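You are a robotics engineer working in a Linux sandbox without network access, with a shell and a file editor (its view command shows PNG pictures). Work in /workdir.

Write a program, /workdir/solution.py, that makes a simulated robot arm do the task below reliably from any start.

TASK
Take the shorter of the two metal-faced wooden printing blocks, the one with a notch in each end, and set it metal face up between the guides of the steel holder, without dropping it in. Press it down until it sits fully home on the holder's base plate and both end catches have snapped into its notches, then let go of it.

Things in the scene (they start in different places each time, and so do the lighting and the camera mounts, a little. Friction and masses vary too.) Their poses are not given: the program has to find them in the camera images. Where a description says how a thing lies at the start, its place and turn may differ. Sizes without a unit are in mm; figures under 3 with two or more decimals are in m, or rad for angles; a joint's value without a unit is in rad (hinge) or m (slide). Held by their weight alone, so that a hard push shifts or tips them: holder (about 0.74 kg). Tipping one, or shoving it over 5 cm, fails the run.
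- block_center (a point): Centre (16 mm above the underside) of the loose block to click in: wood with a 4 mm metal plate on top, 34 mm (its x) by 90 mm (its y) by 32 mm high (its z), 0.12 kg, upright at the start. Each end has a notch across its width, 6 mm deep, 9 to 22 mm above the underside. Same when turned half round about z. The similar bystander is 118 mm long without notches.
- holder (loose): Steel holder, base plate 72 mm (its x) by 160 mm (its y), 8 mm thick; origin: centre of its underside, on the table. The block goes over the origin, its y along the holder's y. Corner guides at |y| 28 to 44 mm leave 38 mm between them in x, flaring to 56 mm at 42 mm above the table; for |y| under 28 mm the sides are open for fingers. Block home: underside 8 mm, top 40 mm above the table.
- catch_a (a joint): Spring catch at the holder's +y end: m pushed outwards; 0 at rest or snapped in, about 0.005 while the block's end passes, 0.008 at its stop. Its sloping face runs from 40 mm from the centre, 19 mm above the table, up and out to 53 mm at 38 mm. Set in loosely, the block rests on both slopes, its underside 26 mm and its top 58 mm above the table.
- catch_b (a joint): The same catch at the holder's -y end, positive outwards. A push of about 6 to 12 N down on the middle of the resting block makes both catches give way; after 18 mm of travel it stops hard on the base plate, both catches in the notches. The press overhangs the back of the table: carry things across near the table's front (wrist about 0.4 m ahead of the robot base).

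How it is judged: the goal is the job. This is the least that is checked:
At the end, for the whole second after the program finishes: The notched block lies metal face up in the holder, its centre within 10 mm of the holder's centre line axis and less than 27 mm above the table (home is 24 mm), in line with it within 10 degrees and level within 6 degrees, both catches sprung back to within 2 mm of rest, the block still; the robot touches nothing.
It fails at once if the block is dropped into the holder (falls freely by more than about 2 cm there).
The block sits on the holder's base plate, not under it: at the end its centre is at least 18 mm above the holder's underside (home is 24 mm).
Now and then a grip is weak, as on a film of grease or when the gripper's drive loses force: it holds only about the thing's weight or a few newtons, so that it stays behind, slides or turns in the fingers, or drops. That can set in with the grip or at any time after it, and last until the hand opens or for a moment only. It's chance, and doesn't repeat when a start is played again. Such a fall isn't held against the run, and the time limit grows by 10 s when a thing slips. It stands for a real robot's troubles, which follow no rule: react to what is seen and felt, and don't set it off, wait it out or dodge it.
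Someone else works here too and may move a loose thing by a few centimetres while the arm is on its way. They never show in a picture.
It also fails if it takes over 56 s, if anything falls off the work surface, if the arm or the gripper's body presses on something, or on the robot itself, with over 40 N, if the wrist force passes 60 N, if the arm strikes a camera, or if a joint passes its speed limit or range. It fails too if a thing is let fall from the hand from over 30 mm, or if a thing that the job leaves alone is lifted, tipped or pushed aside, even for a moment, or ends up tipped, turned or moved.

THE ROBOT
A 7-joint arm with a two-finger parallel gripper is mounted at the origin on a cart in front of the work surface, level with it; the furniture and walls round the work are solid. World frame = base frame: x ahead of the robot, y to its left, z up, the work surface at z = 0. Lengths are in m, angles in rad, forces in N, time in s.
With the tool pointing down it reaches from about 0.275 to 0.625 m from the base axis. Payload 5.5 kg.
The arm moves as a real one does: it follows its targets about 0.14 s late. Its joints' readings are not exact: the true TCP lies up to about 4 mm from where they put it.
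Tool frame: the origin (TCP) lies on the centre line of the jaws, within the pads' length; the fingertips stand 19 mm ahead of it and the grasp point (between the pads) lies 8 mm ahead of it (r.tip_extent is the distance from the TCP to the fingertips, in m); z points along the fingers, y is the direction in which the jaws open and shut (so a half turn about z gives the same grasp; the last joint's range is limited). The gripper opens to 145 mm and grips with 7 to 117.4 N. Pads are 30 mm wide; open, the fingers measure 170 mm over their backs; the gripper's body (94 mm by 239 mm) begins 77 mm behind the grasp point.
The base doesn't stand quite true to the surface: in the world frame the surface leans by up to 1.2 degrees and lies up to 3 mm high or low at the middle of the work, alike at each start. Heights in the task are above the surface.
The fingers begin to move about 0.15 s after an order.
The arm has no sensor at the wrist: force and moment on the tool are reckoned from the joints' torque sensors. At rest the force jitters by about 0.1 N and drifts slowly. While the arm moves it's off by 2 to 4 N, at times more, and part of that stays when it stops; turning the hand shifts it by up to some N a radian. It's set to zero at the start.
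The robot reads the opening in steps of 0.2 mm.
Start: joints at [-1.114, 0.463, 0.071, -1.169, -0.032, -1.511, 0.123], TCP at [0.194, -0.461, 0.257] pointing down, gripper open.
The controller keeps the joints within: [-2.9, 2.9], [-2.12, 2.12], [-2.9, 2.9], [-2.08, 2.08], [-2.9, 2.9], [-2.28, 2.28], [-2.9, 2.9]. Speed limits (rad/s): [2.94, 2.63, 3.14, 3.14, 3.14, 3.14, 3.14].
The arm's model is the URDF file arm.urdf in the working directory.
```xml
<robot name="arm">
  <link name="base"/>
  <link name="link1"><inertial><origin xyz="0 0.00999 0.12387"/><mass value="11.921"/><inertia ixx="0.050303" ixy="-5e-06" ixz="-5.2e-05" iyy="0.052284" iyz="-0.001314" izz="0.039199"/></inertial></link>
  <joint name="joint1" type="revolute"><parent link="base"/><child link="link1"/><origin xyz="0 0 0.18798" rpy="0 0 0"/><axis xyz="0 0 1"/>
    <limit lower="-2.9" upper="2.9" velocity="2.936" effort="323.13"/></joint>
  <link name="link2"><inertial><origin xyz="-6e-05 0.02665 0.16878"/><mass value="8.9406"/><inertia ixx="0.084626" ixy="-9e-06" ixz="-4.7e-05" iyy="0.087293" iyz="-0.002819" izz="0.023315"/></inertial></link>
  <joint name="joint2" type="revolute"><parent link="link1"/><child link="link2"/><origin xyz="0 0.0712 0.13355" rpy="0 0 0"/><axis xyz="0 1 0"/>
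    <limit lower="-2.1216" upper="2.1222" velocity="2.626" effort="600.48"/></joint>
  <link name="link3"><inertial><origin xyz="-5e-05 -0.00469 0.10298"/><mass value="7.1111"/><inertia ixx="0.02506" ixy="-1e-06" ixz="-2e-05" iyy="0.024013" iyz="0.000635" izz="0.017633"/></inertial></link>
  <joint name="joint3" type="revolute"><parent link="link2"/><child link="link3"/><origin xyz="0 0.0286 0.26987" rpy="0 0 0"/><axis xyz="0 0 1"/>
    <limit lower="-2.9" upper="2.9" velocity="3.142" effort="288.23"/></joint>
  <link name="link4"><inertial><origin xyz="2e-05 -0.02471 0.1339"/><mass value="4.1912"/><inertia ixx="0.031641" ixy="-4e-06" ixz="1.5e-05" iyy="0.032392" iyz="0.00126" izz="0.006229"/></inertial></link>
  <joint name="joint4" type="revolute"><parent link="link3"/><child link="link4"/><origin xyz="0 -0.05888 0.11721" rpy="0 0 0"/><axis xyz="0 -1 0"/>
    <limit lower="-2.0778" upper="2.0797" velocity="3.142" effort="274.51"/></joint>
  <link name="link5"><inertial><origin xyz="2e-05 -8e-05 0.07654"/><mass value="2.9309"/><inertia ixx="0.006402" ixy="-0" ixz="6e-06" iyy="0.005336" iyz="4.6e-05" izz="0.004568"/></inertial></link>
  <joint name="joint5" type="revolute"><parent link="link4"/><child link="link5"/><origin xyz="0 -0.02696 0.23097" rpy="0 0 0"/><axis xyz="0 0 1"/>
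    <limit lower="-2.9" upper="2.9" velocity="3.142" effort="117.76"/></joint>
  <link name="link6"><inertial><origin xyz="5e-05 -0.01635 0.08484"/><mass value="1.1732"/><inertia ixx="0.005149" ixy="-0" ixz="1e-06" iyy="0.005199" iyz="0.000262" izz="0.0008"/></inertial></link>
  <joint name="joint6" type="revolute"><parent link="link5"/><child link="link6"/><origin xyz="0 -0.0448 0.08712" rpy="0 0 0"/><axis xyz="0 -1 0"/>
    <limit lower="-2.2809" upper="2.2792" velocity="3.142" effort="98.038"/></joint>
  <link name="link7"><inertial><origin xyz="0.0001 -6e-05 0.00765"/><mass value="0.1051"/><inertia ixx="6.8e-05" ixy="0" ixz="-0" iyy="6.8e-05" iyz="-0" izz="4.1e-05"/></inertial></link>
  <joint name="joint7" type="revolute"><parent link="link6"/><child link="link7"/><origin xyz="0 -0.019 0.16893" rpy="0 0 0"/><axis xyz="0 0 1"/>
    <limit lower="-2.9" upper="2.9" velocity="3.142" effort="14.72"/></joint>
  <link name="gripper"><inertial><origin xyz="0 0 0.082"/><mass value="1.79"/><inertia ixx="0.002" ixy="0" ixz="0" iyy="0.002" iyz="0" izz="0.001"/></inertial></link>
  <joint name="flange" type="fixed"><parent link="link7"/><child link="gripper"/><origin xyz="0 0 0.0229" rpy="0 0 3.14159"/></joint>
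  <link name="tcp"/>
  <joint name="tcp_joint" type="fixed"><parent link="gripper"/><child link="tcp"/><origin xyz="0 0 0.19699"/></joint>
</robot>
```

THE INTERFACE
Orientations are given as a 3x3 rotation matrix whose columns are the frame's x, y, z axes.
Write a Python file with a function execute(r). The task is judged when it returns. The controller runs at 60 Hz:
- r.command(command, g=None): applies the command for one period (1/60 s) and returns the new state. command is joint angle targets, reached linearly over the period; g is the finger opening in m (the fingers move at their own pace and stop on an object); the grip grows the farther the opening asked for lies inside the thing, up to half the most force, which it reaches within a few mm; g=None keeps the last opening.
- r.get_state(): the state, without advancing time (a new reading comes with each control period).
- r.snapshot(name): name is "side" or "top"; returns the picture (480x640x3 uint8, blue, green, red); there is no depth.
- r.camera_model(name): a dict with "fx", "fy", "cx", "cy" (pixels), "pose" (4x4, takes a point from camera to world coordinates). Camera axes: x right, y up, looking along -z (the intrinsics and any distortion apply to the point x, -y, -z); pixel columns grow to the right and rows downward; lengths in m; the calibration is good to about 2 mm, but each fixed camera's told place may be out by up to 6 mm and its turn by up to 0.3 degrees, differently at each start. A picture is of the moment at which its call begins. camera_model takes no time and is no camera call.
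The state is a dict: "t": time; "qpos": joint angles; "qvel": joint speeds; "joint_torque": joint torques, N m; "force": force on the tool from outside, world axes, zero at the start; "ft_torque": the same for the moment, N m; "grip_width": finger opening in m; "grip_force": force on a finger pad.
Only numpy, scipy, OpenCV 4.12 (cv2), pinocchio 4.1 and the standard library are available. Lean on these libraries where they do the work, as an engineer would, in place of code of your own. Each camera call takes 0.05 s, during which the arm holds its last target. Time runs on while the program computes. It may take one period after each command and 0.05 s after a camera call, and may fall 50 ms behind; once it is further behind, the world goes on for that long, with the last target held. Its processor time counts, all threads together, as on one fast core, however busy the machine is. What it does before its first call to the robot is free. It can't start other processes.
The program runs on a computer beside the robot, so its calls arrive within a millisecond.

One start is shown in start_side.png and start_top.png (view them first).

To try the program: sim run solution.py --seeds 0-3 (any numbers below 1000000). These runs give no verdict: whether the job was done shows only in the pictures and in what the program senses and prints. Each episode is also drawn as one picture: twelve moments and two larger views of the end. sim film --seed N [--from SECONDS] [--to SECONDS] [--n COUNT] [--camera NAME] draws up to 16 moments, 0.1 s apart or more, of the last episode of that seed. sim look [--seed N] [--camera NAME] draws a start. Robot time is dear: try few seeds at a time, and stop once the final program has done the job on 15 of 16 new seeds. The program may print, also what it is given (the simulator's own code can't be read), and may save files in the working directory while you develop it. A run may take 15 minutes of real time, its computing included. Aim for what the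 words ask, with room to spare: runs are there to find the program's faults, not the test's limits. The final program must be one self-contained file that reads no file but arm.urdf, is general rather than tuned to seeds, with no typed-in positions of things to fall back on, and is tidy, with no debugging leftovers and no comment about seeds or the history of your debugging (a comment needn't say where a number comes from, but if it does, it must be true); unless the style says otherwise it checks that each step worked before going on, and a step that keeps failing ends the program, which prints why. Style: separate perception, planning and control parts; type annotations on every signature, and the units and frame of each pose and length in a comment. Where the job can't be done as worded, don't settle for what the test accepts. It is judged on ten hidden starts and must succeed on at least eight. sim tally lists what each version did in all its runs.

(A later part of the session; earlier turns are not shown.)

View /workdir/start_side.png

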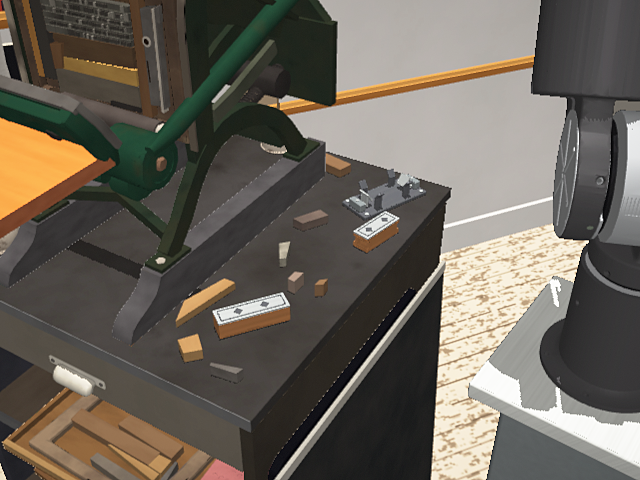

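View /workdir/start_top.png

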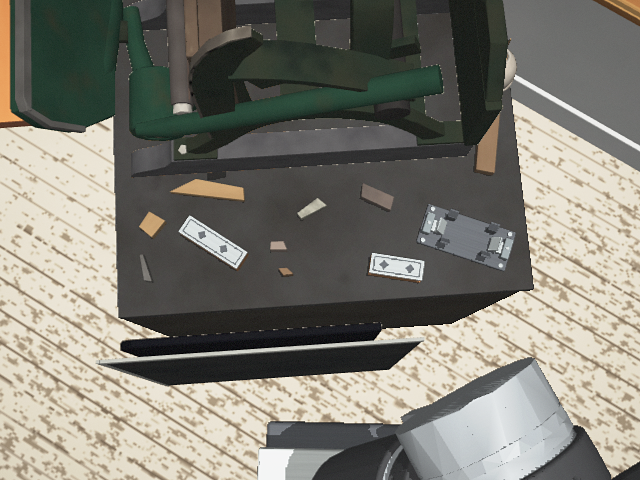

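```bash
cd /workdir && cat solution.py | sed -n 1,640p
```

```bash
cd /workdir && sed -n 640,1300p solution.py; cat go; cat dbg.py; sim tally
```

```text
"""Pick up the notched printing block and click it into the steel holder.

Lengths are in m, angles in rad, forces in N and times in s. A pose is a 4x4 matrix that
takes points from a thing's frame to its parent's, the world unless a comment says otherwise.
  world   the robot's base frame, as the joint readings and arm.urdf give it
  table   the world frame, tilted and raised a little so that z = 0 is the work surface
  tool    origin at the TCP, z along the fingers, y the direction in which the jaws move
  block   origin at the centre of the metal face, y along the block, z out of the face
  holder  origin at the centre of the underside, y along the holder, z up
"""
from __future__ import annotations

from collections import Counter
from collections.abc import Callable, Iterator, Sequence
from dataclasses import dataclass, replace
from functools import partial
from itertools import product
from typing import Any

import cv2
import numpy as np
import pinocchio as pin
from scipy import ndimage, optimize
from scipy.spatial.distance import cdist

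Array = np.ndarray
Pose = np.ndarray    # 4x4, translation in m
Box = np.ndarray     # 2x3: lowest and highest corner in m, aligned with the axes of its frame


class Setback(Exception):
    """A step did not work; the job looks at the scene again and goes on from there."""


# ------------------------------------------------------------------------------ geometry

def pose(shift: Sequence[float] = (0, 0, 0), turn: Sequence[float] = (0, 0, 0)) -> Pose:
    """Pose from a translation (m) and a rotation vector (rad)."""
    matrix = np.eye(4)
    matrix[:3, :3] = pin.exp3(np.array(turn, float))
    matrix[:3, 3] = shift
    return matrix


def apply(frame: Pose, points: Array) -> Array:
    """Points (m) given in `frame`, expressed in its parent."""
    return points @ frame[:3, :3].T + frame[:3, 3]


def relative(frame: Pose, other: Pose) -> Pose:
    """`other` expressed in `frame`; both have the same parent."""
    return np.linalg.solve(frame, other)


def placed(frame: Pose, x: float | None = None, y: float | None = None,
           z: float | None = None) -> Pose:
    """`frame` with the given coordinates (m, in its parent) replaced."""
    moved = frame.copy()
    moved[:3, 3] = [old if new is None else new for old, new in zip(frame[:3, 3], (x, y, z))]
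    return moved


def raised(frame: Pose, height: float) -> Pose:
    """`frame` moved by `height` (m) along its parent's z."""
    return placed(frame, z=frame[2, 3] + height)


def distance(frame: Pose, other: Pose) -> float:
    """Distance (m) between the origins of two frames with the same parent."""
    return float(np.linalg.norm(frame[:3, 3] - other[:3, 3]))


def yaw_of(frame: Pose) -> float:
    """Turn (rad) about the parent's z."""
    return float(np.arctan2(frame[1, 0], frame[0, 0]))


def turn_between(frame: Pose, other: Pose) -> float:
    """Angle (rad) between two frames with the same parent."""
    return float(np.linalg.norm(pin.log3(frame[:3, :3].T @ other[:3, :3])))


def tilt_of(frame: Pose) -> float:
    """Angle (rad) between the frame's z and its parent's."""
    return float(np.arccos(np.clip(frame[2, 2], -1, 1)))


def skew_of(frame: Pose) -> float:
    """Size of the yaw (rad) of a thing that is the same when turned half round."""
    return abs((yaw_of(frame) + np.pi / 2) % np.pi - np.pi / 2)


def box(x: Sequence[float], y: Sequence[float], z: Sequence[float]) -> Box:
    """Box from its range (m) along each axis."""
    return np.sort(np.array([x, y, z], float).T, axis=0)


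def box_points(solid: Box, step: float = 1.0) -> Array:
    """Grid of points (m) through a box, at most `step` (m) apart; by default its corners."""
    axes = [np.linspace(a, b, int(np.ceil((b - a) / step)) + 1) for a, b in solid.T]
    return np.stack(np.meshgrid(*axes), -1).reshape(-1, 3)


def tube_points(start: Sequence[float], end: Sequence[float], radius: float) -> Array:
    """Points (m) on the wall of a cylinder round the line from `start` to `end`."""
    across = np.linalg.svd(np.subtract([end], start))[2][1:]
    angles = np.linspace(0, 2 * np.pi, 16, endpoint=False)
    ring = radius * np.c_[np.cos(angles), np.sin(angles)] @ across
    return (np.linspace(start, end, 9)[:, None] + ring).reshape(-1, 3)


def gap(points: Array, solids: Sequence[Box]) -> float:
    """Least distance (m) from the points to the boxes, all in one frame; 0 inside a box."""
    return min(np.linalg.norm(points - np.clip(points, *solid), axis=1).min(initial=1.0)
               for solid in solids)


def ray_depth(origin: Array, rays: Array, solids: Sequence[Box]) -> Array:
    """Multiple of each ray at which it first meets a box, all in one frame; inf if it misses."""
    depth = np.full(rays.shape[:-1], np.inf)
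    x, y, z = np.moveaxis(1 / rays, -1, 0)
    for low, high in np.array(solids) - origin:
        slabs = [(low[i] * inverse, high[i] * inverse) for i, inverse in enumerate((x, y, z))]
        enter = np.max([np.minimum(*slab) for slab in slabs], axis=0)
        leave = np.min([np.maximum(*slab) for slab in slabs], axis=0)
        depth = np.where(enter < leave, np.minimum(depth, enter), depth)
    return depth


# ------------------------------------------------------------- shapes of things and robot

BLOCK_SIZE = np.array([0.034, 0.090, 0.032])                     # m, block frame
BLOCK_HEIGHT = BLOCK_SIZE[2]
BLOCK_SOLIDS = [                         # m, block frame: above, between and below the notches
    box((-0.017, 0.017), (-half, half), z)
    for half, z in ((0.045, (-0.010, 0)), (0.039, (-0.023, -0.010)), (0.045, (-0.032, -0.023)))]
BYSTANDER_SOLIDS = [box((-0.017, 0.017), (-0.059, 0.059), (-0.032, 0))]    # m, like the block
HOME_TOP, RESTING_TOP = 0.040, 0.058     # m, holder z of the metal face: home, and loosely in
HOLDER_SOLIDS = [                        # m, holder frame: plate, guides, catches with mounts
    box((-0.036, 0.036), (-0.080, 0.080), (0, 0.008)),
    *(box((0.019 * i, 0.031 * i), (0.028 * j, 0.044 * j), (0, 0.042))
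      for i, j in product((-1, 1), repeat=2)),
    *(box((-0.017, 0.017), (0.040 * j, 0.078 * j), (0, 0.038)) for j in (-1, 1))]

# The fixed furniture, measured in the camera pictures and by feeling for the press.
TABLE_TOP = box((0.400, 0.622), (-0.322, 0.362), (-1, 1))        # m, furniture frame
FURNITURE = pose(turn=(0, 0, 0.09))                              # furniture frame in the world
PRESS_SOLIDS = [                                                 # m, furniture frame
    box((0.638, 1), (-0.245, 0.36), (0, 0.095)),                 # rail
    box((0.646, 1), (-0.225, 0.40), (0, 1)),                     # frame
    box((0.634, 1), (-0.130, -0.020), (0.22, 1)),                # knob
    box((0.607, 1), (-0.228, -0.186), (0.18, 1)),                # back plate
    box((0.600, 1), (-0.140, 0.40), (0.31, 1)),                  # lever
    box((0.614, 1), (0.100, 0.40), (0.21, 1)),                   # roller and its arm
    box((0.605, 1), (0.265, 0.40), (0.21, 1)),                   # hub of the lever
    box((0.595, 1), (0.310, 0.80), (0.30, 1))]                   # feed board

TIP = 0.019                  # m, tool z of the fingertips
GRASP_POINT = 0.008          # m, tool z of the point between the pads
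PAD_WIDTH = 0.030            # m, along tool x
PAD_LENGTH = 0.031           # m, along tool z, ending at the fingertips
FINGER_THICKNESS = 0.0125    # m, along tool y
SHUT = 0.002                 # m, opening used for touching and pressing
HAND_SOLIDS = [              # m, tool frame: the gripper's housing, and the bracket on it
    box((-0.036, 0.036), (-0.120, 0.120), (-0.200, -0.078)),
    box((-0.060, -0.030), (-0.020, 0.020), (-0.125, -0.062))]
WRIST_TUBES = [              # m, frame of joint 6: its housing, and the link down to the hand
    tube_points((0, -0.035, 0), (0, 0.137, 0), 0.053),
    tube_points((0, -0.019, 0), (0, -0.019, 0.19), 0.042)]


def finger_solids(opening: float) -> list[Box]:
    """Both fingers (m, tool frame) at an opening (m): a slim tip under a wider shank."""
    inner, half = opening / 2, PAD_WIDTH / 2
    return [box((-half, half), (side * inner, side * (inner + thickness)), z)
            for side in (-1, 1)
            for thickness, z in ((FINGER_THICKNESS, (-0.008, TIP)), (0.021, (-0.080, -0.008)))]


# ---------------------------------------------------------------------------- perception

@dataclass(frozen=True)
class Camera:
    focal: Array     # pixels
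    centre: Array    # pixels
    frame: Pose      # camera in the world: x right, y up, looking along -z

    def project(self, points: Array) -> Array:
        """Pixels (column, row) of world points (m)."""
        local = (points - self.frame[:3, 3]) @ self.frame[:3, :3]
        return self.centre + self.focal * local[..., :2] * (-1, 1) / local[..., 2:]

    def rays(self, pixels: Array, frame: Pose) -> tuple[Array, Array]:
        """The camera's place (m) and the pixels' lines of sight, per m of depth, in `frame`."""
        local = relative(frame, self.frame)
        flat = (pixels - self.centre) / self.focal * (1, -1)
        return local[:3, 3], flat @ local[:3, :2].T - local[:3, 2]

    def lift(self, pixels: Array, plane: Pose, height: float) -> Array:
        """Points (m, frame `plane`) at z = `height` (m) that the pixels look at."""
        origin, rays = self.rays(pixels, plane)
        return origin + rays * (height - origin[2]) / rays[..., 2:]


def texture_of(image: Array) -> Array:
    """Fine detail of a picture, in two channels: brightness and warmth of colour.

    In the logarithm a shadow leaves contrast as it is; the clipping keeps any single edge
    from dominating.
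    """
    blue, red = np.log(image[..., 0] + 8), np.log(image[..., 2] + 8)
    channels = np.dstack([blue, red - blue])
    detail = cv2.GaussianBlur(channels, (0, 0), 0.6) - cv2.GaussianBlur(channels, (0, 0), 2.0)
    return np.clip(detail, -0.25, 0.25)


def sample(image: Array, pixels: Array) -> Array:
    """Values of each channel of an image at pixels (column, row)."""
    return np.stack([ndimage.map_coordinates(channel, [pixels[..., 1], pixels[..., 0]], float, order=1)
                     for channel in np.moveaxis(np.atleast_3d(image), -1, 0)], -1)


class View:
    """One picture, with the things that stood in the way when it was taken."""

    def __init__(self, name: str, image: Array, blockers: Sequence[tuple[Pose, list[Box]]]) -> None:
        self.name = name
        self.image = image.astype(np.float32)
        self.texture = texture_of(self.image)
        self.blockers = blockers


@dataclass(frozen=True)
class Thing:
    """Shape and colouring of a thing, in its own frame."""
    name: str
    solids: list[Box]
    paint: Callable[[Array], Array]     # colour (blue, green, red) at points (m) on the surface
    known: Callable[[Array], Array]     # at which points (m) that colour can be relied on
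    marks: Array                        # m, spots on it that propose poses
    polarity: int                       # +1 if the marks are bright, -1 if dark


@dataclass(frozen=True)
class Pattern:
    """How a thing should look in one view."""
    points: Array    # m, the thing's frame
    texture: Array   # what View.texture shows at those points
    share: float     # how much of the thing is not hidden


TABLE_COLOUR, WOOD, METAL, ENGRAVING, STEEL = np.array(
    [(70, 70, 72), (45, 85, 150), (225, 225, 225), (110, 110, 110), (115, 110, 108)], np.float32)


def printing_block(name: str, solids: list[Box]) -> Thing:
    """Wood under a bright plate that has a dark frame line and two dark diamonds."""
    def paint(points: Array) -> Array:
        x, y, depth = np.moveaxis(abs(points), -1, 0)
        inset = np.minimum(solids[0][1, 0] - x, solids[0][1, 1] - 0.0005 - y)
        engraved = (abs(inset - 0.0045) < 0.0006) | (x + abs(y - 0.022) < 0.007)
        return np.select([depth[..., None] > limit for limit in (0.004, 0.0001)] + [engraved[..., None]],
                         [WOOD, 0.7 * METAL, ENGRAVING], METAL)

    def known(points: Array) -> Array:
        return np.ones(points.shape[:-1], bool)

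    return Thing(name, solids, paint, known, np.array([[0, -0.022, 0], [0, 0.022, 0]]), -1)


def steel_holder() -> Thing:
    """Known by the corners of its base plate, each with a bright screw head."""
    marks = np.array([(x, y, 0.009) for x in (-0.029, 0.029) for y in (-0.070, 0.070)])

    def from_screw(points: Array) -> Array:
        return np.linalg.norm(abs(points) - marks[-1], axis=-1)

    def paint(points: Array) -> Array:
        return np.select([from_screw(points)[..., None] < 0.004, points[..., 2:] < 0.0079],
                         [METAL, 0.6 * STEEL], STEEL)

    def known(points: Array) -> Array:
        return from_screw(points) < 0.010

    return Thing("holder", HOLDER_SOLIDS, paint, known, marks, +1)


BLOCK = printing_block("notched block", BLOCK_SOLIDS)
BYSTANDER = printing_block("long block", BYSTANDER_SOLIDS)
HOLDER = steel_holder()
GOOD_MATCH = 0.5             # correlation from which a pattern counts as seen
PLANAR, FREE = (0, 1, 5), (0, 1, 2, 3, 4, 5)     # shifts along, then turns about, x, y, z


class Calibration:
    """Where the cameras and the table stand in the world, fitted to all clues so far."""

    # Expected size of the corrections: shift (m) and turn (rad) of each camera, then the
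    # table's height (m) and lean (rad).
    SPREAD = np.array(2 * (3 * [0.004] + 3 * [0.003]) + [0.003, 0.012, 0.012])
    MIDDLE = np.array([0.48, 0.05, 0.0])     # m, world: the table leans about this point

    def __init__(self, told: dict[str, Camera]) -> None:
        self.told = told
        self.clues: list[Callable[[], Array]] = []    # each gives misfits in standard errors
        self.correction = np.zeros(len(self.SPREAD))
        self.misfit(self.correction)

    def misfit(self, correction: Array) -> Array:
        """Adopt a correction (in units of SPREAD) and return the misfit of every clue."""
        values = correction * self.SPREAD
        self.cameras = {name: replace(camera, frame=camera.frame @ pose(v[:3], v[3:]))
                        for (name, camera), v in zip(self.told.items(), values[:12].reshape(2, 6))}
        self.table = (pose(self.MIDDLE + (0, 0, values[12]), (*values[13:], 0))
                      @ pose(-self.MIDDLE))                        # table frame in the world
        return np.concatenate([correction, *(clue() for clue in self.clues)])

    def add(self, clue: Callable[[], Array]) -> None:
        self.clues.append(clue)
        self.correction = optimize.least_squares(self.misfit, self.correction, method="lm",
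                                                 ftol=1e-4).x
        self.misfit(self.correction)

    def add_landmarks(self, top: Array, side: Array, height: float) -> None:
        """Both cameras see, at these pixels, the same points at `height` (m, table z)."""
        def clue() -> Array:
            apart = (self.cameras["top"].lift(top, self.table, height)
< truncated lines 328-389 >
...) for s in thing.solids]))
        first, last = np.floor(corners.min(axis=0)) - 7, np.ceil(corners.max(axis=0)) + 8
        pixels = np.dstack(np.meshgrid(*(np.arange(a * fine - 1, b * fine - 1) / fine
                                         for a, b in zip(first, last))))
        origin, rays = camera.rays(pixels, frame)
        depth = ray_depth(origin, rays, thing.solids)
        hit = np.isfinite(depth)
        colour = np.tile(TABLE_COLOUR, (*hit.shape, 1))
        colour[hit] = thing.paint(origin + rays[hit] * depth[hit, None])
        drawn = cv2.resize(colour, None, fx=1 / fine, fy=1 / fine, interpolation=cv2.INTER_AREA)

        pixels, rays, depth, hit = (a[1::fine, 1::fine] for a in (pixels, rays, depth, hit))
        outside, nearest = ndimage.distance_transform_edt(~hit, return_indices=True)
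        points = origin + rays * depth[tuple(nearest)][..., None]
        hidden = np.zeros_like(hit)
        for place, solids in view.blockers:
            hidden |= ray_depth(*camera.rays(pixels, place), solids) < depth
        wanted = (outside < 2.5) & (copy is not None or thing.known(points))
        keep = wanted & ~ndimage.binary_dilation(hidden, iterations=2)
        texture = texture_of(drawn) if copy is None else sample(copy.texture, pixels)
        return Pattern(points[keep], texture[keep], keep.sum() / max(wanted.sum(), 1))

    def scores(self, view: View, pattern: Pattern, frames: Sequence[Pose], stride: int = 1) -> Array:
        """Correlation of the picture with every `stride`th point of the pattern, at each pose."""
        pixels = np.array([self.pixels(view, frame, pattern.points[::stride]) for frame in frames])
        seen = sample(view.texture, pixels).reshape(len(frames), -1)
        expected = pattern.texture[::stride].ravel()
        return seen @ expected / (np.linalg.norm(seen, axis=1) * np.linalg.norm(expected) + 0.01)

    def best(self, view: View, pattern: Pattern, frames: Sequence[Pose]) -> Pose:
        """The pose at which the pattern matches best."""
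        return frames[self.scores(view, pattern, frames, 3).argmax()]

    def refine(self, looks: Sequence[tuple[View, Pattern]], frame: Pose,
               axes: Sequence[int] = PLANAR) -> tuple[Pose, float]:
        """Best pose near `frame`, moved only in its own `axes`, and its worst correlation."""
        def moved(values: Array) -> Pose:
            twist = np.zeros(6)
            twist[list(axes)] = values
            return frame @ pose(0.001 * twist[:3], 0.03 * twist[3:])

        def unit(values: Array) -> Array:
            return values.ravel() / (np.linalg.norm(values) + 1e-6)

        def misfit(values: Array) -> Array:
            guess = moved(values)
            return np.concatenate([0.01 * values] + [
                unit(sample(view.texture, self.pixels(view, guess, pattern.points)))
                - unit(pattern.texture) for view, pattern in looks])

        best = moved(optimize.least_squares(misfit, np.zeros(len(axes)), ftol=1e-4, max_nfev=15).x)
        return best, min(self.scores(view, pattern, [best])[0] for view, pattern in looks)

    def fit(self, views: Sequence[View], thing: Thing, frame: Pose,
            axes: Sequence[int] = PLANAR) -> tuple[Pose, float]:
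        """Refine a thing's pose in one or both views."""
        return self.refine([(view, self.pattern(view, thing, frame)) for view in views], frame, axes)

    def track(self, view: View, pattern: Pattern, frame: Pose, reach: float) -> tuple[Pose, float]:
        """Best pose within `reach` (m) of `frame` in its own plane, and its correlation."""
        steps = np.arange(-reach, reach + 1e-6, 0.002)
        guesses = [frame @ pose((x, y, 0)) for x, y in product(steps, steps)]
        return self.refine([(view, pattern)], self.best(view, pattern, guesses))

    def confirm(self, view: View, pattern: Pattern, frame: Pose, tolerance: float,
                least_score: float) -> Pose | None:
        """The pose at which the pattern is seen, if that is within `tolerance` (m) of `frame`.

        A pattern that is almost all hidden is taken to be at `frame`.
        """
        if pattern.share < 0.15:
            return frame
        seen, score = self.track(view, pattern, frame, 0.010)
        near = distance(frame, seen) < tolerance and turn_between(frame, seen) < 0.08
        return seen if near and score > least_score else None

    def proposals(self, view: View, thing: Thing, height: float) -> Iterator[Pose]:
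        """Level poses at `height` (m, table z) that put two marks on spots in the picture."""
        table = self.calibration.table
        smooth = cv2.GaussianBlur(-thing.polarity * np.log(view.image[..., 0] + 8), (0, 0), 1.8)
        xx, yy, xy = (cv2.Sobel(smooth, -1, *order) / 4 for order in ((2, 0), (0, 2), (1, 1)))
        spots = (xx + yy - np.hypot(xx - yy, 2 * xy)) / 2            # the lesser curvature
        rows, columns = np.nonzero((spots == cv2.dilate(spots, np.ones((5, 5)))) & (spots > 0.01))
        found = self.calibration.cameras[view.name].lift(np.c_[columns, rows], table,
                                                         height + thing.marks[0, 2])
        inside = np.flatnonzero(over_table(found, 0.015))
        found = found[inside[np.argsort(-spots[rows, columns][inside])[:150]], :2]
        apart = cdist(found, found)
        a = thing.marks[0, :2]
        for b in thing.marks[1:, :2]:
            for i, j in np.argwhere(abs(apart - np.linalg.norm(b - a)) < 0.005):
                yaw = np.arctan2(*(found[j] - found[i])[::-1]) - np.arctan2(*(b - a)[::-1])
                yield (table @ pose((*(found[i] + found[j]) / 2, height), (0, 0, yaw))
                       @ pose((*-(a + b) / 2, 0)))

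    def find(self, view: View, thing: Thing, height: float) -> Pose:
        """Level pose at `height` (m, table z) of a thing anywhere on the table."""
        guesses = list(self.proposals(view, thing, height))
        below_camera = self.upright(self.calibration.cameras[view.name].frame, height)
        from_above = self.pattern(view, thing, below_camera)
        scores = self.scores(view, from_above, guesses, 3) if guesses else np.empty(0)
        for index in np.argsort(-scores)[:8]:
            frame, score = self.fit([view], thing, guesses[index])
            rival = self.fit([view], BYSTANDER, frame)[1] if thing is BLOCK else 0.0
            if score > max(GOOD_MATCH, rival):
                return frame
        raise Setback(f"the {thing.name} is not to be seen face up")

    def align_cameras(self, top: View, side: View) -> None:
        """Make the cameras agree on the block and the holder, both standing on the table."""
        for thing, height in ((BLOCK, BLOCK_HEIGHT), (HOLDER, 0.0)):
            from_top = self.find(top, thing, height)
            reach = 0.010 if self.calibration.clues else 0.026
            from_side, score = self.track(side, self.pattern(side, thing, from_top), from_top, reach)
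            if score > GOOD_MATCH:
                self.calibration.add_landmarks(self.pixels(top, from_top, thing.marks),
                                               self.pixels(side, from_side, thing.marks),
                                               height + thing.marks[0, 2])

    def survey(self, top: View, side: View) -> Scene:
        """Find the holder, and the block at whatever height and slant it lies."""
        table, camera = self.calibration.table, self.calibration.cameras["top"]
        holder = self.find(top, HOLDER, 0.0)
        flat = self.find(top, BLOCK, BLOCK_HEIGHT)
        pixel = camera.project(flat[:3, 3])
        guesses = [placed(flat, *apply(table, camera.lift(pixel, table, z))) @ pose(turn=(pitch, 0, 0))
                   for z in np.arange(0.028, 0.082, 0.002) for pitch in np.arange(-5, 6) * 0.08]
        guess = self.best(side, self.pattern(side, BLOCK, flat), guesses)
        block, score = self.fit((top, side), BLOCK, guess, FREE)
        if score < 0.8 * GOOD_MATCH:
            raise Setback("the cameras do not agree on where the block is")
        local = relative(table, block)
        on_table = bool(abs(local[2, 3] - BLOCK_HEIGHT) < 0.004 and tilt_of(local) < 0.1)
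        return self.updated(Scene((top, side), block, holder, on_table, np.empty((0, 3))))

    def updated(self, scene: Scene) -> Scene:
        """The scene fitted to its pictures again, with the calibration as it is now."""
        top = scene.views[0]
        holder, block = self.upright(scene.holder, 0.0), scene.block
        holder, _ = self.track(top, self.pattern(top, HOLDER, holder), holder, 0.012)
        if scene.on_table:
            block = self.upright(block, BLOCK_HEIGHT)
            block, _ = self.track(top, self.pattern(top, BLOCK, block), block, 0.012)
        block, _ = self.fit(scene.views, BLOCK, block, PLANAR if scene.on_table else FREE)
        return replace(scene, block=block, holder=holder, obstacles=self.obstacles(top, block, holder))

    def obstacles(self, top: View, block: Pose, holder: Pose) -> Array:
        """Points (m, world) that fill all things on the table except the notched block."""
        table = self.calibration.table
        pixels = np.dstack(np.indices(top.image.shape[:2])[::-1])
        spots = self.calibration.cameras["top"].lift(pixels, table, 0.025)
        mask = over_table(spots, 0.0).astype(np.uint8)
        for frame, solids in ((block, BLOCK_SOLIDS), (holder, HOLDER_SOLIDS)):
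            corners = self.pixels(top, frame, np.concatenate([box_points(s) for s in solids]))
            hull = cv2.convexHull(np.round(corners).astype(np.int32))
            cv2.polylines(cv2.fillConvexPoly(mask, hull, 0), [hull], True, 0, 3)
        region = mask > 0
        colour = np.log(cv2.GaussianBlur(top.image, (0, 0), 0.6) + 8)
        grey, warmth = colour.mean(axis=2), colour[..., 2] - colour[..., 0]
        brighter = cv2.morphologyEx(grey, cv2.MORPH_TOPHAT, np.ones((27, 27)))
        lit = region & (abs(grey - np.percentile(grey[region], 70)) < 0.12)
        warmer = warmth - np.median(warmth[lit])
        # Lit table between two shadows is also brighter than what is round it.
        bare = lit & (abs(warmer) < 0.05)
        things = (((brighter > 0.2) & ~bare) | (warmer > 0.14)) & region
        labels, _ = ndimage.label(ndimage.binary_opening(things, np.ones((2, 2))))
        tops = spots[(labels > 0) & (np.bincount(labels.ravel())[labels] > 12)]
        loose = np.concatenate([tops * (1, 1, 0) + (0, 0, z) for z in (0.012, 0.022, 0.032)])
        steel = np.concatenate([box_points(solid, 0.005) for solid in HOLDER_SOLIDS])
        return np.concatenate([apply(table, loose), apply(holder, steel)])

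    def sight_pad(self, view: View, tool: Pose, opening: float) -> None:
        """Calibrate on the red pad that faces the side camera; `opening` in m."""
        camera = self.calibration.cameras[view.name]
        side = -np.sign(relative(tool, camera.frame)[1, 3])
        centre = np.array([0, side * opening / 2, TIP - PAD_LENGTH / 2])     # m, tool frame
        step = 0.0002
        x, z = np.meshgrid(*2 * [np.arange(-225, 226) * step])
        grid = centre + np.stack([x, 0 * x, z], -1)
        blue, green, red = cv2.split(view.image)
        redness = np.maximum(red - green - 1.5 * np.maximum(green - blue, 0), 0)
        patch = sample(redness, self.pixels(view, tool, grid))[..., 0].astype(np.float32)
        pad = ((abs(x) < PAD_WIDTH / 2) & (abs(z) < PAD_LENGTH / 2)).astype(np.float32)
        border = 125
        match = cv2.matchTemplate(patch, pad[border:-border, border:-border], cv2.TM_CCOEFF_NORMED)
        _, score, _, (column, row) = cv2.minMaxLoc(match)
        if score < 0.75:
            raise Setback("the side camera does not see the finger pad")
        seen = centre + step * np.array([column - border, 0, row - border])
        self.calibration.add_known_point(apply(tool, centre), self.pixels(view, tool, seen))


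def over_table(points: Array, margin: float) -> Array:
    """Which points (m, world) lie over the free part of the table, grown by `margin` (m)."""
    local = apply(np.linalg.inv(FURNITURE), points)
    return np.all((local > TABLE_TOP[0] - margin) & (local < TABLE_TOP[1] + margin), axis=-1)


# ------------------------------------------------------------------------------ planning

DOWN = pose(turn=(np.pi, 0, 0))      # a tool that points down, its x along the parent's x
LANES = (0.455, 0.475, 0.435, 0.495)     # m, furniture x along which the hand may cross the table
TRAVEL_HEIGHT = 0.082                # m, world z of the TCP with an empty hand
LOOKOUT = (0.38, -0.34, 0.12)        # m, world: a TCP position that leaves both views open
CARRY_TOP = 0.088                    # m, world z of the metal face while the block is carried
HOVER = 0.018                        # m, from the fingertips down to the metal face
OVERTRAVEL = 0.007                   # m, how far past its expected place a stop is felt for
PRESS_MARGIN = 0.005                 # m, least distance between the robot and the press
GRASP_MARGIN = 0.008                 # m, the same at the two ends of a carry
ELBOW_FOLD = 2.0                     # rad, the most that plans ask of joint 4
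REGRASP_SPACE = [                    # m, block frame: the block, with fingers at its sides
    box((-0.035, 0.035), (-0.022, 0.022), (-0.032, 0)),
    box((-0.021, 0.021), (-0.050, 0.050), (-0.032, 0))]


def into_lane(tool: Pose, lane: float) -> Pose:
    """`tool` drawn back to furniture x = `lane` (m), or moved a little way out towards it."""
    local = relative(FURNITURE, tool)
    return FURNITURE @ placed(local, x=min(lane, local[0, 3] + 0.03))


def carried(block: Pose) -> Pose:
    """The block's pose straight above `block` at carrying height."""
    return placed(block, z=max(CARRY_TOP, block[2, 3] + 0.025))


def either_way(block: Pose) -> list[Pose]:
    """The block's pose, and the same turned half round."""
    return [block, block @ pose(turn=(0, 0, np.pi))]


def nearby(frame: Pose, points: Array) -> Array:
    """Those world points (m) that lie within reach of the fingers, expressed in `frame`."""
    return apply(np.linalg.inv(frame), points[np.linalg.norm(points - frame[:3, 3], axis=1) < 0.11])


class Kinematics:
    """The arm's model. Joint 3 stays where it is, which makes the solutions unique."""

    def __init__(self) -> None:
        self.model = pin.buildModelFromUrdf("arm.urdf")
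        self.data = self.model.createData()
        self.tcp = self.model.getFrameId("tcp")
        self.limits = self.model.upperPositionLimit - 0.03
        self.moving = [0, 1, 3, 4, 5, 6]
        self.hand = np.concatenate([box_points(solid, 0.02) for solid in HAND_SOLIDS])

    def tool(self, q: Array) -> Pose:
        pin.framesForwardKinematics(self.model, self.data, q)
        return self.data.oMf[self.tcp].homogeneous

    def solve(self, goal: Pose, seed: Array, bow: bool = False) -> Array | None:
```

```text
    def solve(self, goal: Pose, seed: Array, bow: bool = False) -> Array | None:
        """Joint angles near `seed` that put the tool at `goal`, if within the limits.

        With `bow`, a goal too near the base for the elbow is moved straight outwards.
        """
        q = seed.copy()
        for _ in range(40):
            now = self.tool(q)
            error = np.r_[goal[:3, 3] - now[:3, 3], pin.log3(goal[:3, :3] @ now[:3, :3].T)]
            if abs(error).max() < 1e-5:
                excess = abs(q[3]) - ELBOW_FOLD
                if not bow or excess < 0.005:
                    return q if np.all(abs(q) < self.limits) else None
                goal = pose(0.3 * excess * np.array([np.cos(q[0]), np.sin(q[0]), 0])) @ goal
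                continue
            jacobian = pin.computeFrameJacobian(self.model, self.data, q, self.tcp,
                                                pin.LOCAL_WORLD_ALIGNED)
            step = np.linalg.solve(jacobian[:, self.moving], error)
            q[self.moving] += step / max(1.0, abs(step).max() / 0.5)
        return None

    def press_gap(self, q: Array) -> float:
        """Distance (m) from the hand and the wrist to the press."""
        hand = apply(self.tool(q), self.hand)
        wrist = self.data.oMi[6].homogeneous
        points = np.concatenate([hand, *(apply(wrist, tube) for tube in WRIST_TUBES)])
        points = apply(FURNITURE.T, points)
        return gap(points[points[:, 0] > 0.53], PRESS_SOLIDS)


@dataclass(frozen=True)
class Grasp:
    by_ends: bool    # the jaws close along the block, not across it
    lean: float      # rad, about the jaws' axis
    yaw: float       # rad, tool x about the block's z

    @property
    def width(self) -> float:
        """Size (m) of the block between the jaws."""
        return BLOCK_SIZE[1] if self.by_ends else BLOCK_SIZE[0]

    @property
    def turn(self) -> Pose:
        """The tool's orientation in the block frame."""
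        return pose(turn=(0, 0, self.yaw)) @ DOWN @ pose(turn=(0, self.lean, 0))

    @property
    def holding(self) -> Pose:
        """Tool in the block frame. An end grip is shallow, to stay above the catches."""
        depth = 0.001 if self.by_ends else 0.007
        return pose((0, 0, -depth)) @ self.turn @ pose((0, 0, -GRASP_POINT))

    @property
    def tip(self) -> Array:
        """Middle (m, tool frame) of the fingertips' lowest edge, or of their flat."""
        return np.array([-np.sign(self.lean) * PAD_WIDTH / 2, 0, TIP])

    @property
    def touching(self) -> Pose:
        """Tool in the block frame, its shut fingertips on the middle of the metal face."""
        return self.turn @ pose(-self.tip)

    def hovering(self, block: Pose) -> Pose:
        """The tool's pose just above that touch on a block at this pose."""
        return raised(block @ self.touching, HOVER)


GRASPS = [Grasp(by_ends, lean, yaw + (not by_ends) * np.pi / 2)
          for by_ends, leans in ((False, (0, 0.14, 0.28, 0.38, 0.48, 0.56)), (True, (0, 0.12, 0.24)))
          for lean in sorted({*leans, *(-value for value in leans)}) for yaw in (0, np.pi)]


class Planner:
    """Chooses grasps and paths that keep clear of the press and of the things on the table."""

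    def __init__(self, kinematics: Kinematics, start: Array) -> None:
        self.kinematics = kinematics
        # Joint angles (rad) over the middle of the work, from which single poses are solved.
        self.middle = np.array([0.1, 0.6, start[2], -1.5, 0.0, -1.05, 0.0])

    def path(self, start: Array, goals: Sequence[Pose], margin: float = PRESS_MARGIN,
             bow: bool = False) -> Array | None:
        """Joint angles along lines through the tool poses, at least `margin` (m) from the press."""
        path = [start]
        for goal in goals:
            begin = self.kinematics.tool(path[-1])
            shift, turn = goal[:3, 3] - begin[:3, 3], pin.log3(goal[:3, :3] @ begin[:3, :3].T)
            count = int(max(np.linalg.norm(shift) / 0.015, np.linalg.norm(turn) / 0.12)) + 1
            for share in np.arange(1, count + 1) / count:
                between = placed(pose(turn=share * turn) @ begin, *(begin[:3, 3] + share * shift))
                q = self.kinematics.solve(between, path[-1], bow)
                if q is None or self.kinematics.press_gap(q) < margin:
                    return None
                path.append(q)
        return np.array(path)

    def crossing(self, start: Array, goal: Pose) -> Array | None:
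        """A path to `goal` that travels and turns the hand near the table's front."""
        begin = self.kinematics.tool(start)
        height = max(min(begin[2, 3], TRAVEL_HEIGHT), goal[2, 3])
        roomy = min(0.025, self.kinematics.press_gap(start), self.room([goal])) - 0.003
        for margin, lane in product((max(roomy, PRESS_MARGIN), PRESS_MARGIN), LANES):
            first, last = into_lane(begin, lane), into_lane(placed(goal, z=height), lane)
            end = self.kinematics.solve(last, self.middle, bow=True)
            if end is None:
                continue
            # Of the two ways round, take the one that joints 1 and 7 allow.
            needed = (end[0] - start[0]) - (end[6] - start[6])
            turn = yaw_of(last @ np.linalg.inv(first))
            turn += 2 * np.pi * np.round((needed - turn) / (2 * np.pi))
            half = placed(pose(turn=(0, 0, turn / 2)) @ first, *(first + last)[:3, 3] / 2)
            middle = [half] if abs(turn) > 2.8 else []
            goals = [first, *middle, last, placed(goal, z=height), goal]
            path = self.path(start, goals, margin, bow=True)
            if path is not None:
                return path
        return None

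    def room(self, goals: Sequence[Pose]) -> float:
        """Least distance (m) to the press at these tool poses; 0 if one is out of reach."""
        q, least = self.middle, 1.0
        for goal in goals:
            q = self.kinematics.solve(goal, q)
            if q is None or abs(q[3]) > ELBOW_FOLD:
                return 0.0
            least = min(least, self.kinematics.press_gap(q))
        return least

    def lookout(self, start: Array) -> Pose:
        """The tool pose, pointing down, from which to survey; joint 7 turns little on the way."""
        q = self.kinematics.solve(pose(LOOKOUT, (0, 0, -1)) @ DOWN, self.middle)
        q[6] = np.clip(start[6], -1.2, 1.2)
        return self.kinematics.tool(q)

    def stand_off(self, start: Array) -> Pose:
        """The tool moved to the left, until the top camera sees what was under it."""
        tool = self.kinematics.tool(start)
        wrist_aside = max(0.39 * tool[1, 2], 0.0)        # m, by which a lean puts the wrist to -y
        unwind = max(start[6] - 1.8, 0.0)                # rad, keeps joint 7 off its limit
        turned = placed(pose(turn=(0, 0, unwind)) @ tool, *tool[:3, 3] + (0, 0.22 + wrist_aside, 0))
        return into_lane(turned, LANES[0])

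    def opening(self, grasp: Grasp, block: Pose, obstacles: Array) -> tuple[float, float]:
        """The opening (m) that leaves the fingers most room, and that room (m)."""
        points = nearby(block @ grasp.holding, obstacles)
        options = [(min(play, gap(points, finger_solids(grasp.width + 2 * play))), play)
                   for play in np.arange(0.003, 0.0101, 0.001)]
        room, play = max(options)
        return grasp.width + 2 * play, room

    def room_for(self, grasp: Grasp, block: Pose) -> float:
        """Distance (m) to the press while a block at this pose is lifted or lowered."""
        tool = block @ grasp.holding
        return self.room([carried(block) @ grasp.holding, tool, raised(tool, -OVERTRAVEL)])

    def delivery(self, start: Array, grasp: Grasp, place: Pose) -> tuple[Pose, Array] | None:
        """Which way round to put the held block at `place`, and the path to above it."""
        tool = self.kinematics.tool(start)
        options = []
        for block in either_way(place):
            room = self.room_for(grasp, block)
            turn = turn_between(tool, block @ grasp.holding)
            if room > PRESS_MARGIN:
                options.append((min(room, 0.02) - 0.002 * turn, len(options), block))
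        for _, _, block in sorted(options, reverse=True):
            path = self.crossing(start, carried(block) @ grasp.holding)
            if path is not None:
                return block, path
        return None

    def choose_grasp(self, start: Array, block: Pose, place: Pose, obstacles: Array) -> Grasp | None:
        """The grasp with most room for fingers, hand and wrist, both at `block` and at `place`."""
        options = []
        for grasp in GRASPS:
            press_room = min(self.room_for(grasp, block),
                             max(self.room_for(grasp, way) for way in either_way(place)))
            if press_room < GRASP_MARGIN:
                continue
            _, finger_room = self.opening(grasp, block, obstacles)
            turn = abs(self.kinematics.solve(block @ grasp.holding, self.middle)[6] - start[6])
            merit = (min(press_room / 0.022, 1) + 2 * min(finger_room / 0.007, 1)
                     - 0.6 * abs(grasp.lean) - 0.35 * grasp.by_ends - 0.03 * turn)
            if finger_room > 0.0015:
                options.append((merit, len(options), grasp))
        for _, _, grasp in sorted(options, reverse=True):
            approach = self.crossing(start, carried(block) @ grasp.holding)
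            if (approach is not None and self.delivery(approach[-1], grasp, place)
                    and self.crossing(start, grasp.hovering(block)) is not None):
                return grasp
        return None

    def next_move(self, start: Array, scene: Scene, table: Pose) -> tuple[Grasp, Pose | None]:
        """A grasp that serves the holder; failing that, a grasp and a place to regrasp at."""
        grasp = self.choose_grasp(start, scene.block, scene.home, scene.obstacles)
        if grasp is not None:
            return grasp, None
        spots = [table @ FURNITURE @ pose((x, y, BLOCK_HEIGHT))
                 for x in np.arange(0.43, 0.505, 0.012) for y in np.arange(-0.14, 0.30, 0.012)]
        free = [spot for spot in spots if gap(nearby(spot, scene.obstacles), REGRASP_SPACE) > 0.004]
        free.sort(key=partial(distance, scene.block))
        for spot in free[::max(len(free) // 8, 1)]:
            if self.choose_grasp(self.middle, spot, scene.home, scene.obstacles) is not None:
                grasp = self.choose_grasp(start, scene.block, spot, scene.obstacles)
                if grasp is not None and self.opening(grasp, spot, scene.obstacles)[1] > 0.004:
                    return grasp, spot
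        raise Setback("no grasp leaves room for the hand at both the block and the holder")

    def choose_push(self, start: Array, home: Pose) -> Grasp:
        """How to hold the shut hand for pressing on the block; `home` is its home pose."""
        options = []
        for grasp in GRASPS:
            tool = home @ grasp.touching
            if grasp.by_ends:    # a leaning hand then touches along the block's centre line
                room = self.room([raised(tool, RESTING_TOP - HOME_TOP + HOVER), tool])
                turn = turn_between(tool, self.kinematics.tool(start))
                options.append((min(room, 0.025) - 0.01 * abs(grasp.lean) - 0.01 * turn,
                                len(options), grasp))
        return max(options)[2]


def pad_station(camera: Camera, y: float, yaw: float) -> Pose:
    """Tool pose at world `y` (m), turned least from `yaw` (rad), that shows the camera a pad."""
    point = into_lane(pose((0.5, min(y, 0.28), TRAVEL_HEIGHT)), LANES[0])[:3, 3]
    towards = camera.frame[:3, 3] - point
    slant = np.arctan2(towards[1], towards[0]) + np.pi / 4
    slant += np.round((yaw - slant) / (np.pi / 2)) * np.pi / 2
    return pose(point, (0, 0, slant)) @ DOWN


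# ------------------------------------------------------------------------------- control

RATE = 60                    # control periods a second
JOINT_SPEED = 1.6            # rad/s
TRAVEL_SPEED, CARRY_SPEED, LIFT_SPEED = 0.45, 0.25, 0.10             # m/s
GUARDED_SPEED, PUSH_SPEED, CREEP_SPEED = 0.017, 0.010, 0.005         # m/s
CONTACT_FORCE = 7.0          # N, above the force reading's error in slow motion
SEATING_FORCE = 22.0         # N, well above what the catches take


class Arm:
    """Runs joint paths and the gripper, and watches the force."""

    def __init__(self, robot: Any, kinematics: Kinematics) -> None:
        self.robot = robot
        self.kinematics = kinematics
        self.state = robot.get_state()
        self.target = np.array(self.state["qpos"])
        self.held_width = 0.0        # m, between the jaws while they hold the block

    @property
    def holding(self) -> bool:
        return self.held_width > 0

    @property
    def tool(self) -> Pose:
        """The tool's measured pose."""
        return self.kinematics.tool(np.array(self.state["qpos"]))

    @property
    def opening(self) -> float:
        """The measured opening (m)."""
        return float(self.state["grip_width"])

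    def step(self, target: Array, opening: float | None = None) -> None:
        self.target = target
        self.state = self.robot.command(target, opening)

    def wait(self, duration: float) -> Array:
        """Hold still for `duration` (s); returns the force (N, world) at the end."""
        forces = []
        for _ in range(round(duration * RATE)):
            self.step(self.target)
            forces.append(self.state["force"])
        return np.mean(forces[-4:], axis=0)

    def set_opening(self, opening: float) -> None:
        """Order an opening (m); the fingers move while the arm goes on."""
        self.step(self.target, opening)

    def move_fingers(self, opening: float) -> None:
        """Order an opening (m) and wait until the fingers have stopped."""
        self.set_opening(opening)
        self.wait(0.25)
        for _ in range(20):
            before = self.opening
            self.wait(0.1)
            if abs(self.opening - before) < 0.0003:
                break

    def grip(self, width: float) -> None:
        """Close on a thing that is `width` (m) across."""
        self.move_fingers(width - 0.012)
        if abs(self.opening - width) > 0.003:
            self.move_fingers(max(self.opening, width) + 0.008)
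            raise Setback("the fingers did not close on the block")
        self.held_width = width

    def release(self) -> None:
        self.move_fingers(self.held_width + 0.010)
        self.held_width = 0.0

    def timed(self, path: Array, speed: float, ramp: float) -> Array:
        """One target a period along `path` at `speed` (m/s), with ramps of `ramp` (s)."""
        points = np.array([self.kinematics.tool(q)[:3, 3] for q in path])
        # The ramps round off corners, the more the faster; so go slowly near the press.
        gaps = ndimage.minimum_filter1d([self.kinematics.press_gap(q) for q in path], 3)[1:]
< truncated lines 307-373 >
...return
                scene = self.push_home(scene) if scene.in_holder() else self.move_block(scene)
            except Setback as setback:
                scene = None
                print(f"Setback at {self.arm.state['t']:.1f} s: {setback}.")
                setbacks[str(setback)] += 1
                if setbacks[str(setback)] == self.REPEATS:
                    print(f"Giving up, since {self.REPEATS} times {setback}.")
                    return
        print(f"Giving up: after {self.ROUNDS} rounds the block is not seen to be home.")

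    # Moving

    def line(self, goal: Pose) -> Array:
        """The straight path to a tool pose."""
        path = self.planner.path(self.arm.target, [goal])
        if path is None:
            raise Setback("the hand has no room for a straight move")
        return path

    def cross(self, goal: Pose, speed: float = TRAVEL_SPEED) -> None:
        """Go to a tool pose by way of the table's front."""
        path = self.planner.crossing(self.arm.target, goal)
        if path is None:
            raise Setback("the hand has no free way across the table")
        self.arm.follow(path, speed)

    def rise(self, height: float = TRAVEL_HEIGHT) -> None:
        """Go straight up until the TCP is at least at `height` (m, world z)."""
        tool = self.kinematics.tool(self.arm.target)
        if tool[2, 3] < height - 0.001:
            self.arm.follow(self.line(placed(tool, z=height)), LIFT_SPEED, ramp=0.15)

    def lower(self, goal: Pose, speed: float, rest: Array, limit: float) -> Pose | None:
        """Feel down to a stop expected at the tool pose `goal`; returns where it came.

        The arm is stiff, so the stretch in which the stop may come is taken at a creep.
        """
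        stop = self.arm.feel(self.line(raised(goal, 0.006)), speed, rest, limit)
        if stop is None:
            stop = self.arm.feel(self.line(raised(goal, -OVERTRAVEL)), CREEP_SPEED, rest, limit)
        return stop

    # Looking

    def look(self, name: str) -> View:
        """A picture of things that the arm is not in front of."""
        return View(name, self.robot.snapshot(name), [])

    def look_at_hand(self, held: Pose | None = None) -> View:
        """The side view, with the hand in the way, and a carried block at the pose `held`."""
        blockers = [(self.arm.tool, HAND_SOLIDS + finger_solids(self.arm.opening))]
        if held is not None:
            blockers.append((held, BLOCK_SOLIDS))
        return View("side", self.robot.snapshot("side"), blockers)

    def survey(self) -> Scene:
        """Take the arm out of both views and find everything afresh."""
        if self.arm.tool[1, 3] > LOOKOUT[1] + 0.01:
            self.rise()
            self.cross(self.planner.lookout(self.arm.target))
            self.arm.wait(0.15)
        top, side = self.look("top"), self.look("side")
        if not self.calibration.clues:
            self.vision.align_cameras(top, side)
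        return self.vision.survey(top, side)

    def expect_block(self, block: Pose, complaint: str, tolerance: float = 0.005,
                     least_score: float = 0.55) -> Pose:
        """The block's pose in the side view, which must be within `tolerance` (m) of `block`."""
        view = self.look_at_hand()
        pattern = self.vision.pattern(view, BLOCK, block)
        seen = self.vision.confirm(view, pattern, block, tolerance, least_score)
        if seen is None:
            raise Setback(complaint)
        return seen

    def expect_held(self, grasp: Grasp) -> Pose:
        """Check that the block sits in the fingers as it was taken; returns its pose."""
        self.arm.wait(0.3)
        block = self.arm.tool @ np.linalg.inv(grasp.holding)
        self.expect_block(block, "the block has shifted in the fingers")
        return block

    # Calibrating

    def sight_pads(self, scene: Scene) -> None:
        """Tie the cameras to the arm, once near the holder and once near the block."""
        self.arm.set_opening(0.06)
        for thing in (scene.holder, scene.block):
            self.cross(pad_station(self.calibration.cameras["side"], thing[1, 3],
                                   yaw_of(self.arm.tool)))
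            self.arm.wait(0.3)
            self.vision.sight_pad(self.look("side"), self.arm.tool, self.arm.opening)
        self.pads_sighted = True

    def feel_height(self, block: Pose, grasp: Grasp) -> None:
        """Touch the metal face with shut fingers, which fixes the table's height."""
        self.arm.set_opening(SHUT)
        self.cross(grasp.hovering(block))
        rest = self.arm.wait(0.3)
        self.expect_block(block, "the block has been moved")
        contact = self.lower(block @ grasp.touching, GUARDED_SPEED, rest, CONTACT_FORCE)
        if contact is None:
            raise Setback("the fingertips did not meet the block")
        self.rise(contact[2, 3] + HOVER)
        self.arm.wait(0.15)
        self.calibration.add_touch(apply(contact, grasp.tip), BLOCK_HEIGHT)
        self.height_felt = True

    # Handling the block

    def move_block(self, scene: Scene) -> Scene | None:
        """Take the block to the holder, or to a place from which it can be taken there.

        Returns the scene that is expected then, or None if it is time to look again.
        """
        if not self.pads_sighted:
            self.sight_pads(scene)
            scene = self.vision.updated(scene)
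        grasp, spot = self.planner.next_move(self.arm.target, scene, self.calibration.table)
        if not self.height_felt:
            self.feel_height(scene.block, grasp)
            scene = self.vision.updated(scene)
            # Lifting off can drag the block a little.
            scene = replace(scene, block=self.expect_block(scene.block, "the block has been moved", 0.008))
        self.pick(scene, grasp)
        try:
            self.rise((carried(scene.block) @ grasp.holding)[2, 3])
            self.expect_held(grasp)
            if spot is not None:
                spot = self.carry(self.vision.upright(spot, BLOCK_HEIGHT), grasp)
                self.set_down(spot, grasp, 0.008)
                return replace(scene, block=spot)
            return self.insert(self.carry_to_holder(scene, grasp), grasp)
        except Setback:
            if self.arm.holding:
                self.put_back(scene.block, grasp)
            raise

    def pick(self, scene: Scene, grasp: Grasp) -> None:
        """Close the fingers on the block."""
        opening, _ = self.planner.opening(grasp, scene.block, scene.obstacles)
        above = placed(scene.block @ grasp.holding, z=grasp.hovering(scene.block)[2, 3])
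        self.rise(above[2, 3])
        self.arm.set_opening(opening)
        if distance(above, self.arm.tool) > 0.04 or turn_between(above, self.arm.tool) > 0.1:
            self.cross(placed(above, z=max(TRAVEL_HEIGHT, above[2, 3])))
        self.arm.follow(self.line(above), LIFT_SPEED)
        self.arm.move_fingers(opening)
        tool = self.expect_block(scene.block, "the block has been moved") @ grasp.holding
        if np.linalg.norm(tool[:2, 3] - above[:2, 3]) > 0.0015:
            self.arm.follow(self.line(placed(tool, z=above[2, 3])), LIFT_SPEED)
        if self.arm.feel(self.line(tool), GUARDED_SPEED, self.arm.wait(0.1), CONTACT_FORCE) is not None:
            raise Setback("a finger met something beside the block")
        self.arm.grip(grasp.width)

    def carry(self, place: Pose, grasp: Grasp) -> Pose:
        """Bring the block above the pose `place`; returns that pose, maybe turned half round."""
        plan = self.planner.delivery(self.arm.target, grasp, place)
        if plan is None:
            raise Setback("this grasp has no room where the block is to go")
        place, path = plan
        self.arm.follow(path, CARRY_SPEED)
        return place

    def carry_to_holder(self, scene: Scene, grasp: Grasp) -> Scene:
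        """Bring the block above the holder, wherever that now is; the scene's block is home."""
        seen_at = scene.holder
        for _ in range(3):
            home = self.carry(scene.home, grasp)
            view = self.look_at_hand(self.expect_held(grasp))
            pattern = self.vision.pattern(view, HOLDER, seen_at, copy=scene.views[1])
            if self.vision.confirm(view, pattern, scene.holder, 0.003, least_score=0.4) is not None:
                return replace(scene, block=home)
            self.cross(self.planner.stand_off(self.arm.target), CARRY_SPEED)
            self.arm.wait(0.2)
            holder = self.vision.find(self.look("top"), HOLDER, 0.0)
            if distance(holder, scene.holder) < 0.002:
                return replace(scene, block=self.carry(scene.home, grasp))
            holder = min(either_way(holder), key=partial(turn_between, scene.holder))
            scene = replace(scene, holder=holder)
        raise Setback("the holder keeps moving")

    def set_down(self, place: Pose, grasp: Grasp, doubt: float) -> None:
        """Lower the block to `place`, which it may reach up to `doubt` (m) early, and let go."""
        tool = place @ grasp.holding
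        rest = self.arm.wait(0.25)
        if self.arm.feel(self.line(raised(tool, doubt)), 1.5 * GUARDED_SPEED, rest, CONTACT_FORCE) is None:
            self.arm.feel(self.line(raised(tool, -0.001)), PUSH_SPEED, rest, CONTACT_FORCE)
        self.arm.release()

    def put_back(self, place: Pose, grasp: Grasp) -> None:
        """Return a block that may hang low or aslant in the fingers to where it was taken."""
        above = carried(place) @ grasp.holding
        self.rise(above[2, 3])
        if distance(above, self.arm.tool) > 0.01:
            self.cross(above, CARRY_SPEED)
        self.set_down(place, grasp, 0.022)

    def insert(self, scene: Scene, grasp: Grasp) -> Scene | None:
        """Lower the block towards `scene.block`, its home pose, and let go.

        Held by its sides it is pressed home; held by its ends it is left on the catches.
        """
        resting = raised(scene.block, RESTING_TOP - HOME_TOP)
        tool = resting @ grasp.holding
        rest = self.arm.wait(0.1)
        contact = self.arm.feel(self.line(raised(tool, -0.002)), GUARDED_SPEED, rest, CONTACT_FORCE)
        if contact is not None and contact[2, 3] > tool[2, 3] + 0.012:
            raise Setback("the block met the top of the holder")
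        if not grasp.by_ends:
            self.lower(scene.block @ grasp.holding, PUSH_SPEED, rest, SEATING_FORCE)
        self.arm.release()
        return replace(scene, block=resting, on_table=False) if grasp.by_ends else None

    def push_home(self, scene: Scene) -> None:
        """Press on the middle of the loosely set block with shut fingertips."""
        grasp = self.planner.choose_push(self.arm.target, scene.home)
        tool = scene.home @ grasp.touching
        above = raised(tool, RESTING_TOP - HOME_TOP + HOVER)
        self.rise(above[2, 3])
        self.arm.set_opening(SHUT)
        if distance(above, self.arm.tool) > 0.04 or turn_between(above, self.arm.tool) > 0.3:
            self.cross(above)
        else:
            self.arm.follow(self.line(above), LIFT_SPEED)
        self.arm.move_fingers(SHUT)
        self.expect_block(scene.block, "the block is not where it was set", 0.008, least_score=0.45)
        stop = self.lower(tool, PUSH_SPEED, self.arm.wait(0.1), SEATING_FORCE)
        if stop is None or stop[2, 3] > tool[2, 3] + 0.005:
            raise Setback("the push did not end on the base plate")


def execute(r: Any) -> None:
    cv2.setNumThreads(1)
    Job(r, Kinematics()).run()
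cat solution.py dbg.py > dev.py; sim run dev.py --seeds $1

import pickle
np.set_printoptions(suppress=True,precision=4,linewidth=200)
def _P(T): return np.r_[T[:3,3]*1000,np.degrees([yaw_of(T),tilt_of(T)])].round(1)
_J={'shots':[],'log':[]}
def _t(): return '%.1f'%_J['arm'].state['t']
def _wrap(c,n,f):
    o=getattr(c,n)
    def w(s,*a,**k):
        x=o(s,*a,**k);f(s,x,*a);return x
    setattr(c,n,w)
_wrap(Arm,'__init__',lambda s,x,*a:_J.update(arm=s))
_wrap(Arm,'step',lambda s,x,*a:_J['log'].append(s.state))
_wrap(View,'__init__',lambda s,x,n,im,b:len(im)>1 and _J['shots'].append((n,_J['arm'].state,im,b)))
_wrap(Job,'__init__',lambda s,x,*a:_J.update(job=s))
_wrap(Job,'survey',lambda s,x:print(_t(),'survey B',_P(x.block),'H',_P(x.holder),'rel',_P(relative(x.holder,x.block)),x.on_table))
_wrap(Planner,'next_move',lambda s,x,q,sc,o:print(_t(),x[0],'' if x[1] is None else _P(x[1]),_P(sc.block),np.round(s.opening(x[0],sc.block,sc.obstacles),4)))
_wrap(Arm,'feel',lambda s,x,p,v,r,l:x is not None and print(_t(),'feel',v,'none' if x is None else 'short %.1f'%(1000*(x[2,3]-s.kinematics.tool(p[-1])[2,3])),(s.state['force']-r).round(1)))
_tr=Vision.track
def _track(s,v,p,f,reach):
    x=_tr(s,v,p,f,reach)
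    if v.name=='side' and _J['arm'].state['t']>1: print(_t(),' see','B' if p.points[:,2].mean()<0 else 'H','vis %.2f sc %.2f'%(p.share,x[1]),_P(relative(f,x[0]))[[0,1,3]],'w %.1f f %.0f'%(_J['arm'].opening*1000,_J['arm'].state['grip_force']))
    return x
Vision.track=_track
_ex=execute
def execute(r):
    cm={n:r.camera_model(n) for n in('top','side')}
    try: _ex(r)
    finally:
        c=_J['job'].calibration;m=c.misfit(c.correction);print('table',(c.correction*c.SPREAD)[12:],'misfit',abs(m[:15]).max().round(1),m[-5:].round(1))
        pickle.dump((cm,_J['shots'],_J['log'],c.correction),open('/workdir/data/r_%d.pkl'%int(cm['top']['pose'][0,3]*1e6),'wb'));print('id',int(cm['top']['pose'][0,3]*1e6))
version 1, probe.py: 1 runs, on seeds 1; peak wrist force 0 N, highest fall 0 mm, largest shift of a thing to be left alone 0 mm
version 2, probe.py: 1 runs, on seeds 1; peak wrist force 68 N, highest fall 0 mm, largest shift of a thing to be left alone 2 mm
version 3, probe.py: 1 runs, on seeds 1; peak wrist force 39 N, highest fall 0 mm, largest shift of a thing to be left alone 6 mm
version 4, probe2.py: 1 runs, on seeds 13; peak wrist force 33 N, highest fall 0 mm, largest shift of a thing to be left alone 0 mm
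version 5, dev.py: 3 runs, on seeds 1-2,13; peak wrist force 49 N, highest fall 0 mm, largest shift of a thing to be left alone 0 mm
version 6, dev.py: 4 runs, on seeds 1,8,13,28; peak wrist force 28 N, highest fall 0 mm, largest shift of a thing to be left alone 0 mm
version 7, dev.py: 5 runs, on seeds 8,100-103; peak wrist force 43 N, highest fall 1 mm, largest shift of a thing to be left alone 0 mm
version 8, p0.py: 1 runs, on seeds 3; peak wrist force 27 N, highest fall 0 mm, largest shift of a thing to be left alone 0 mm
version 9, p1.py: 1 runs, on seeds 3; peak wrist force 12 N, highest fall 0 mm, largest shift of a thing to be left alone 0 mm
version 10, p1.py: 1 runs, on seeds 3; peak wrist force 44 N, highest fall 0 mm, largest shift of a thing to be left alone 0 mm
version 11, dev.py: 7 runs, on seeds 8,104-109; peak wrist force 40 N, highest fall 1 mm, largest shift of a thing to be left alone 0 mm
The program as it stands hasn't run.
```

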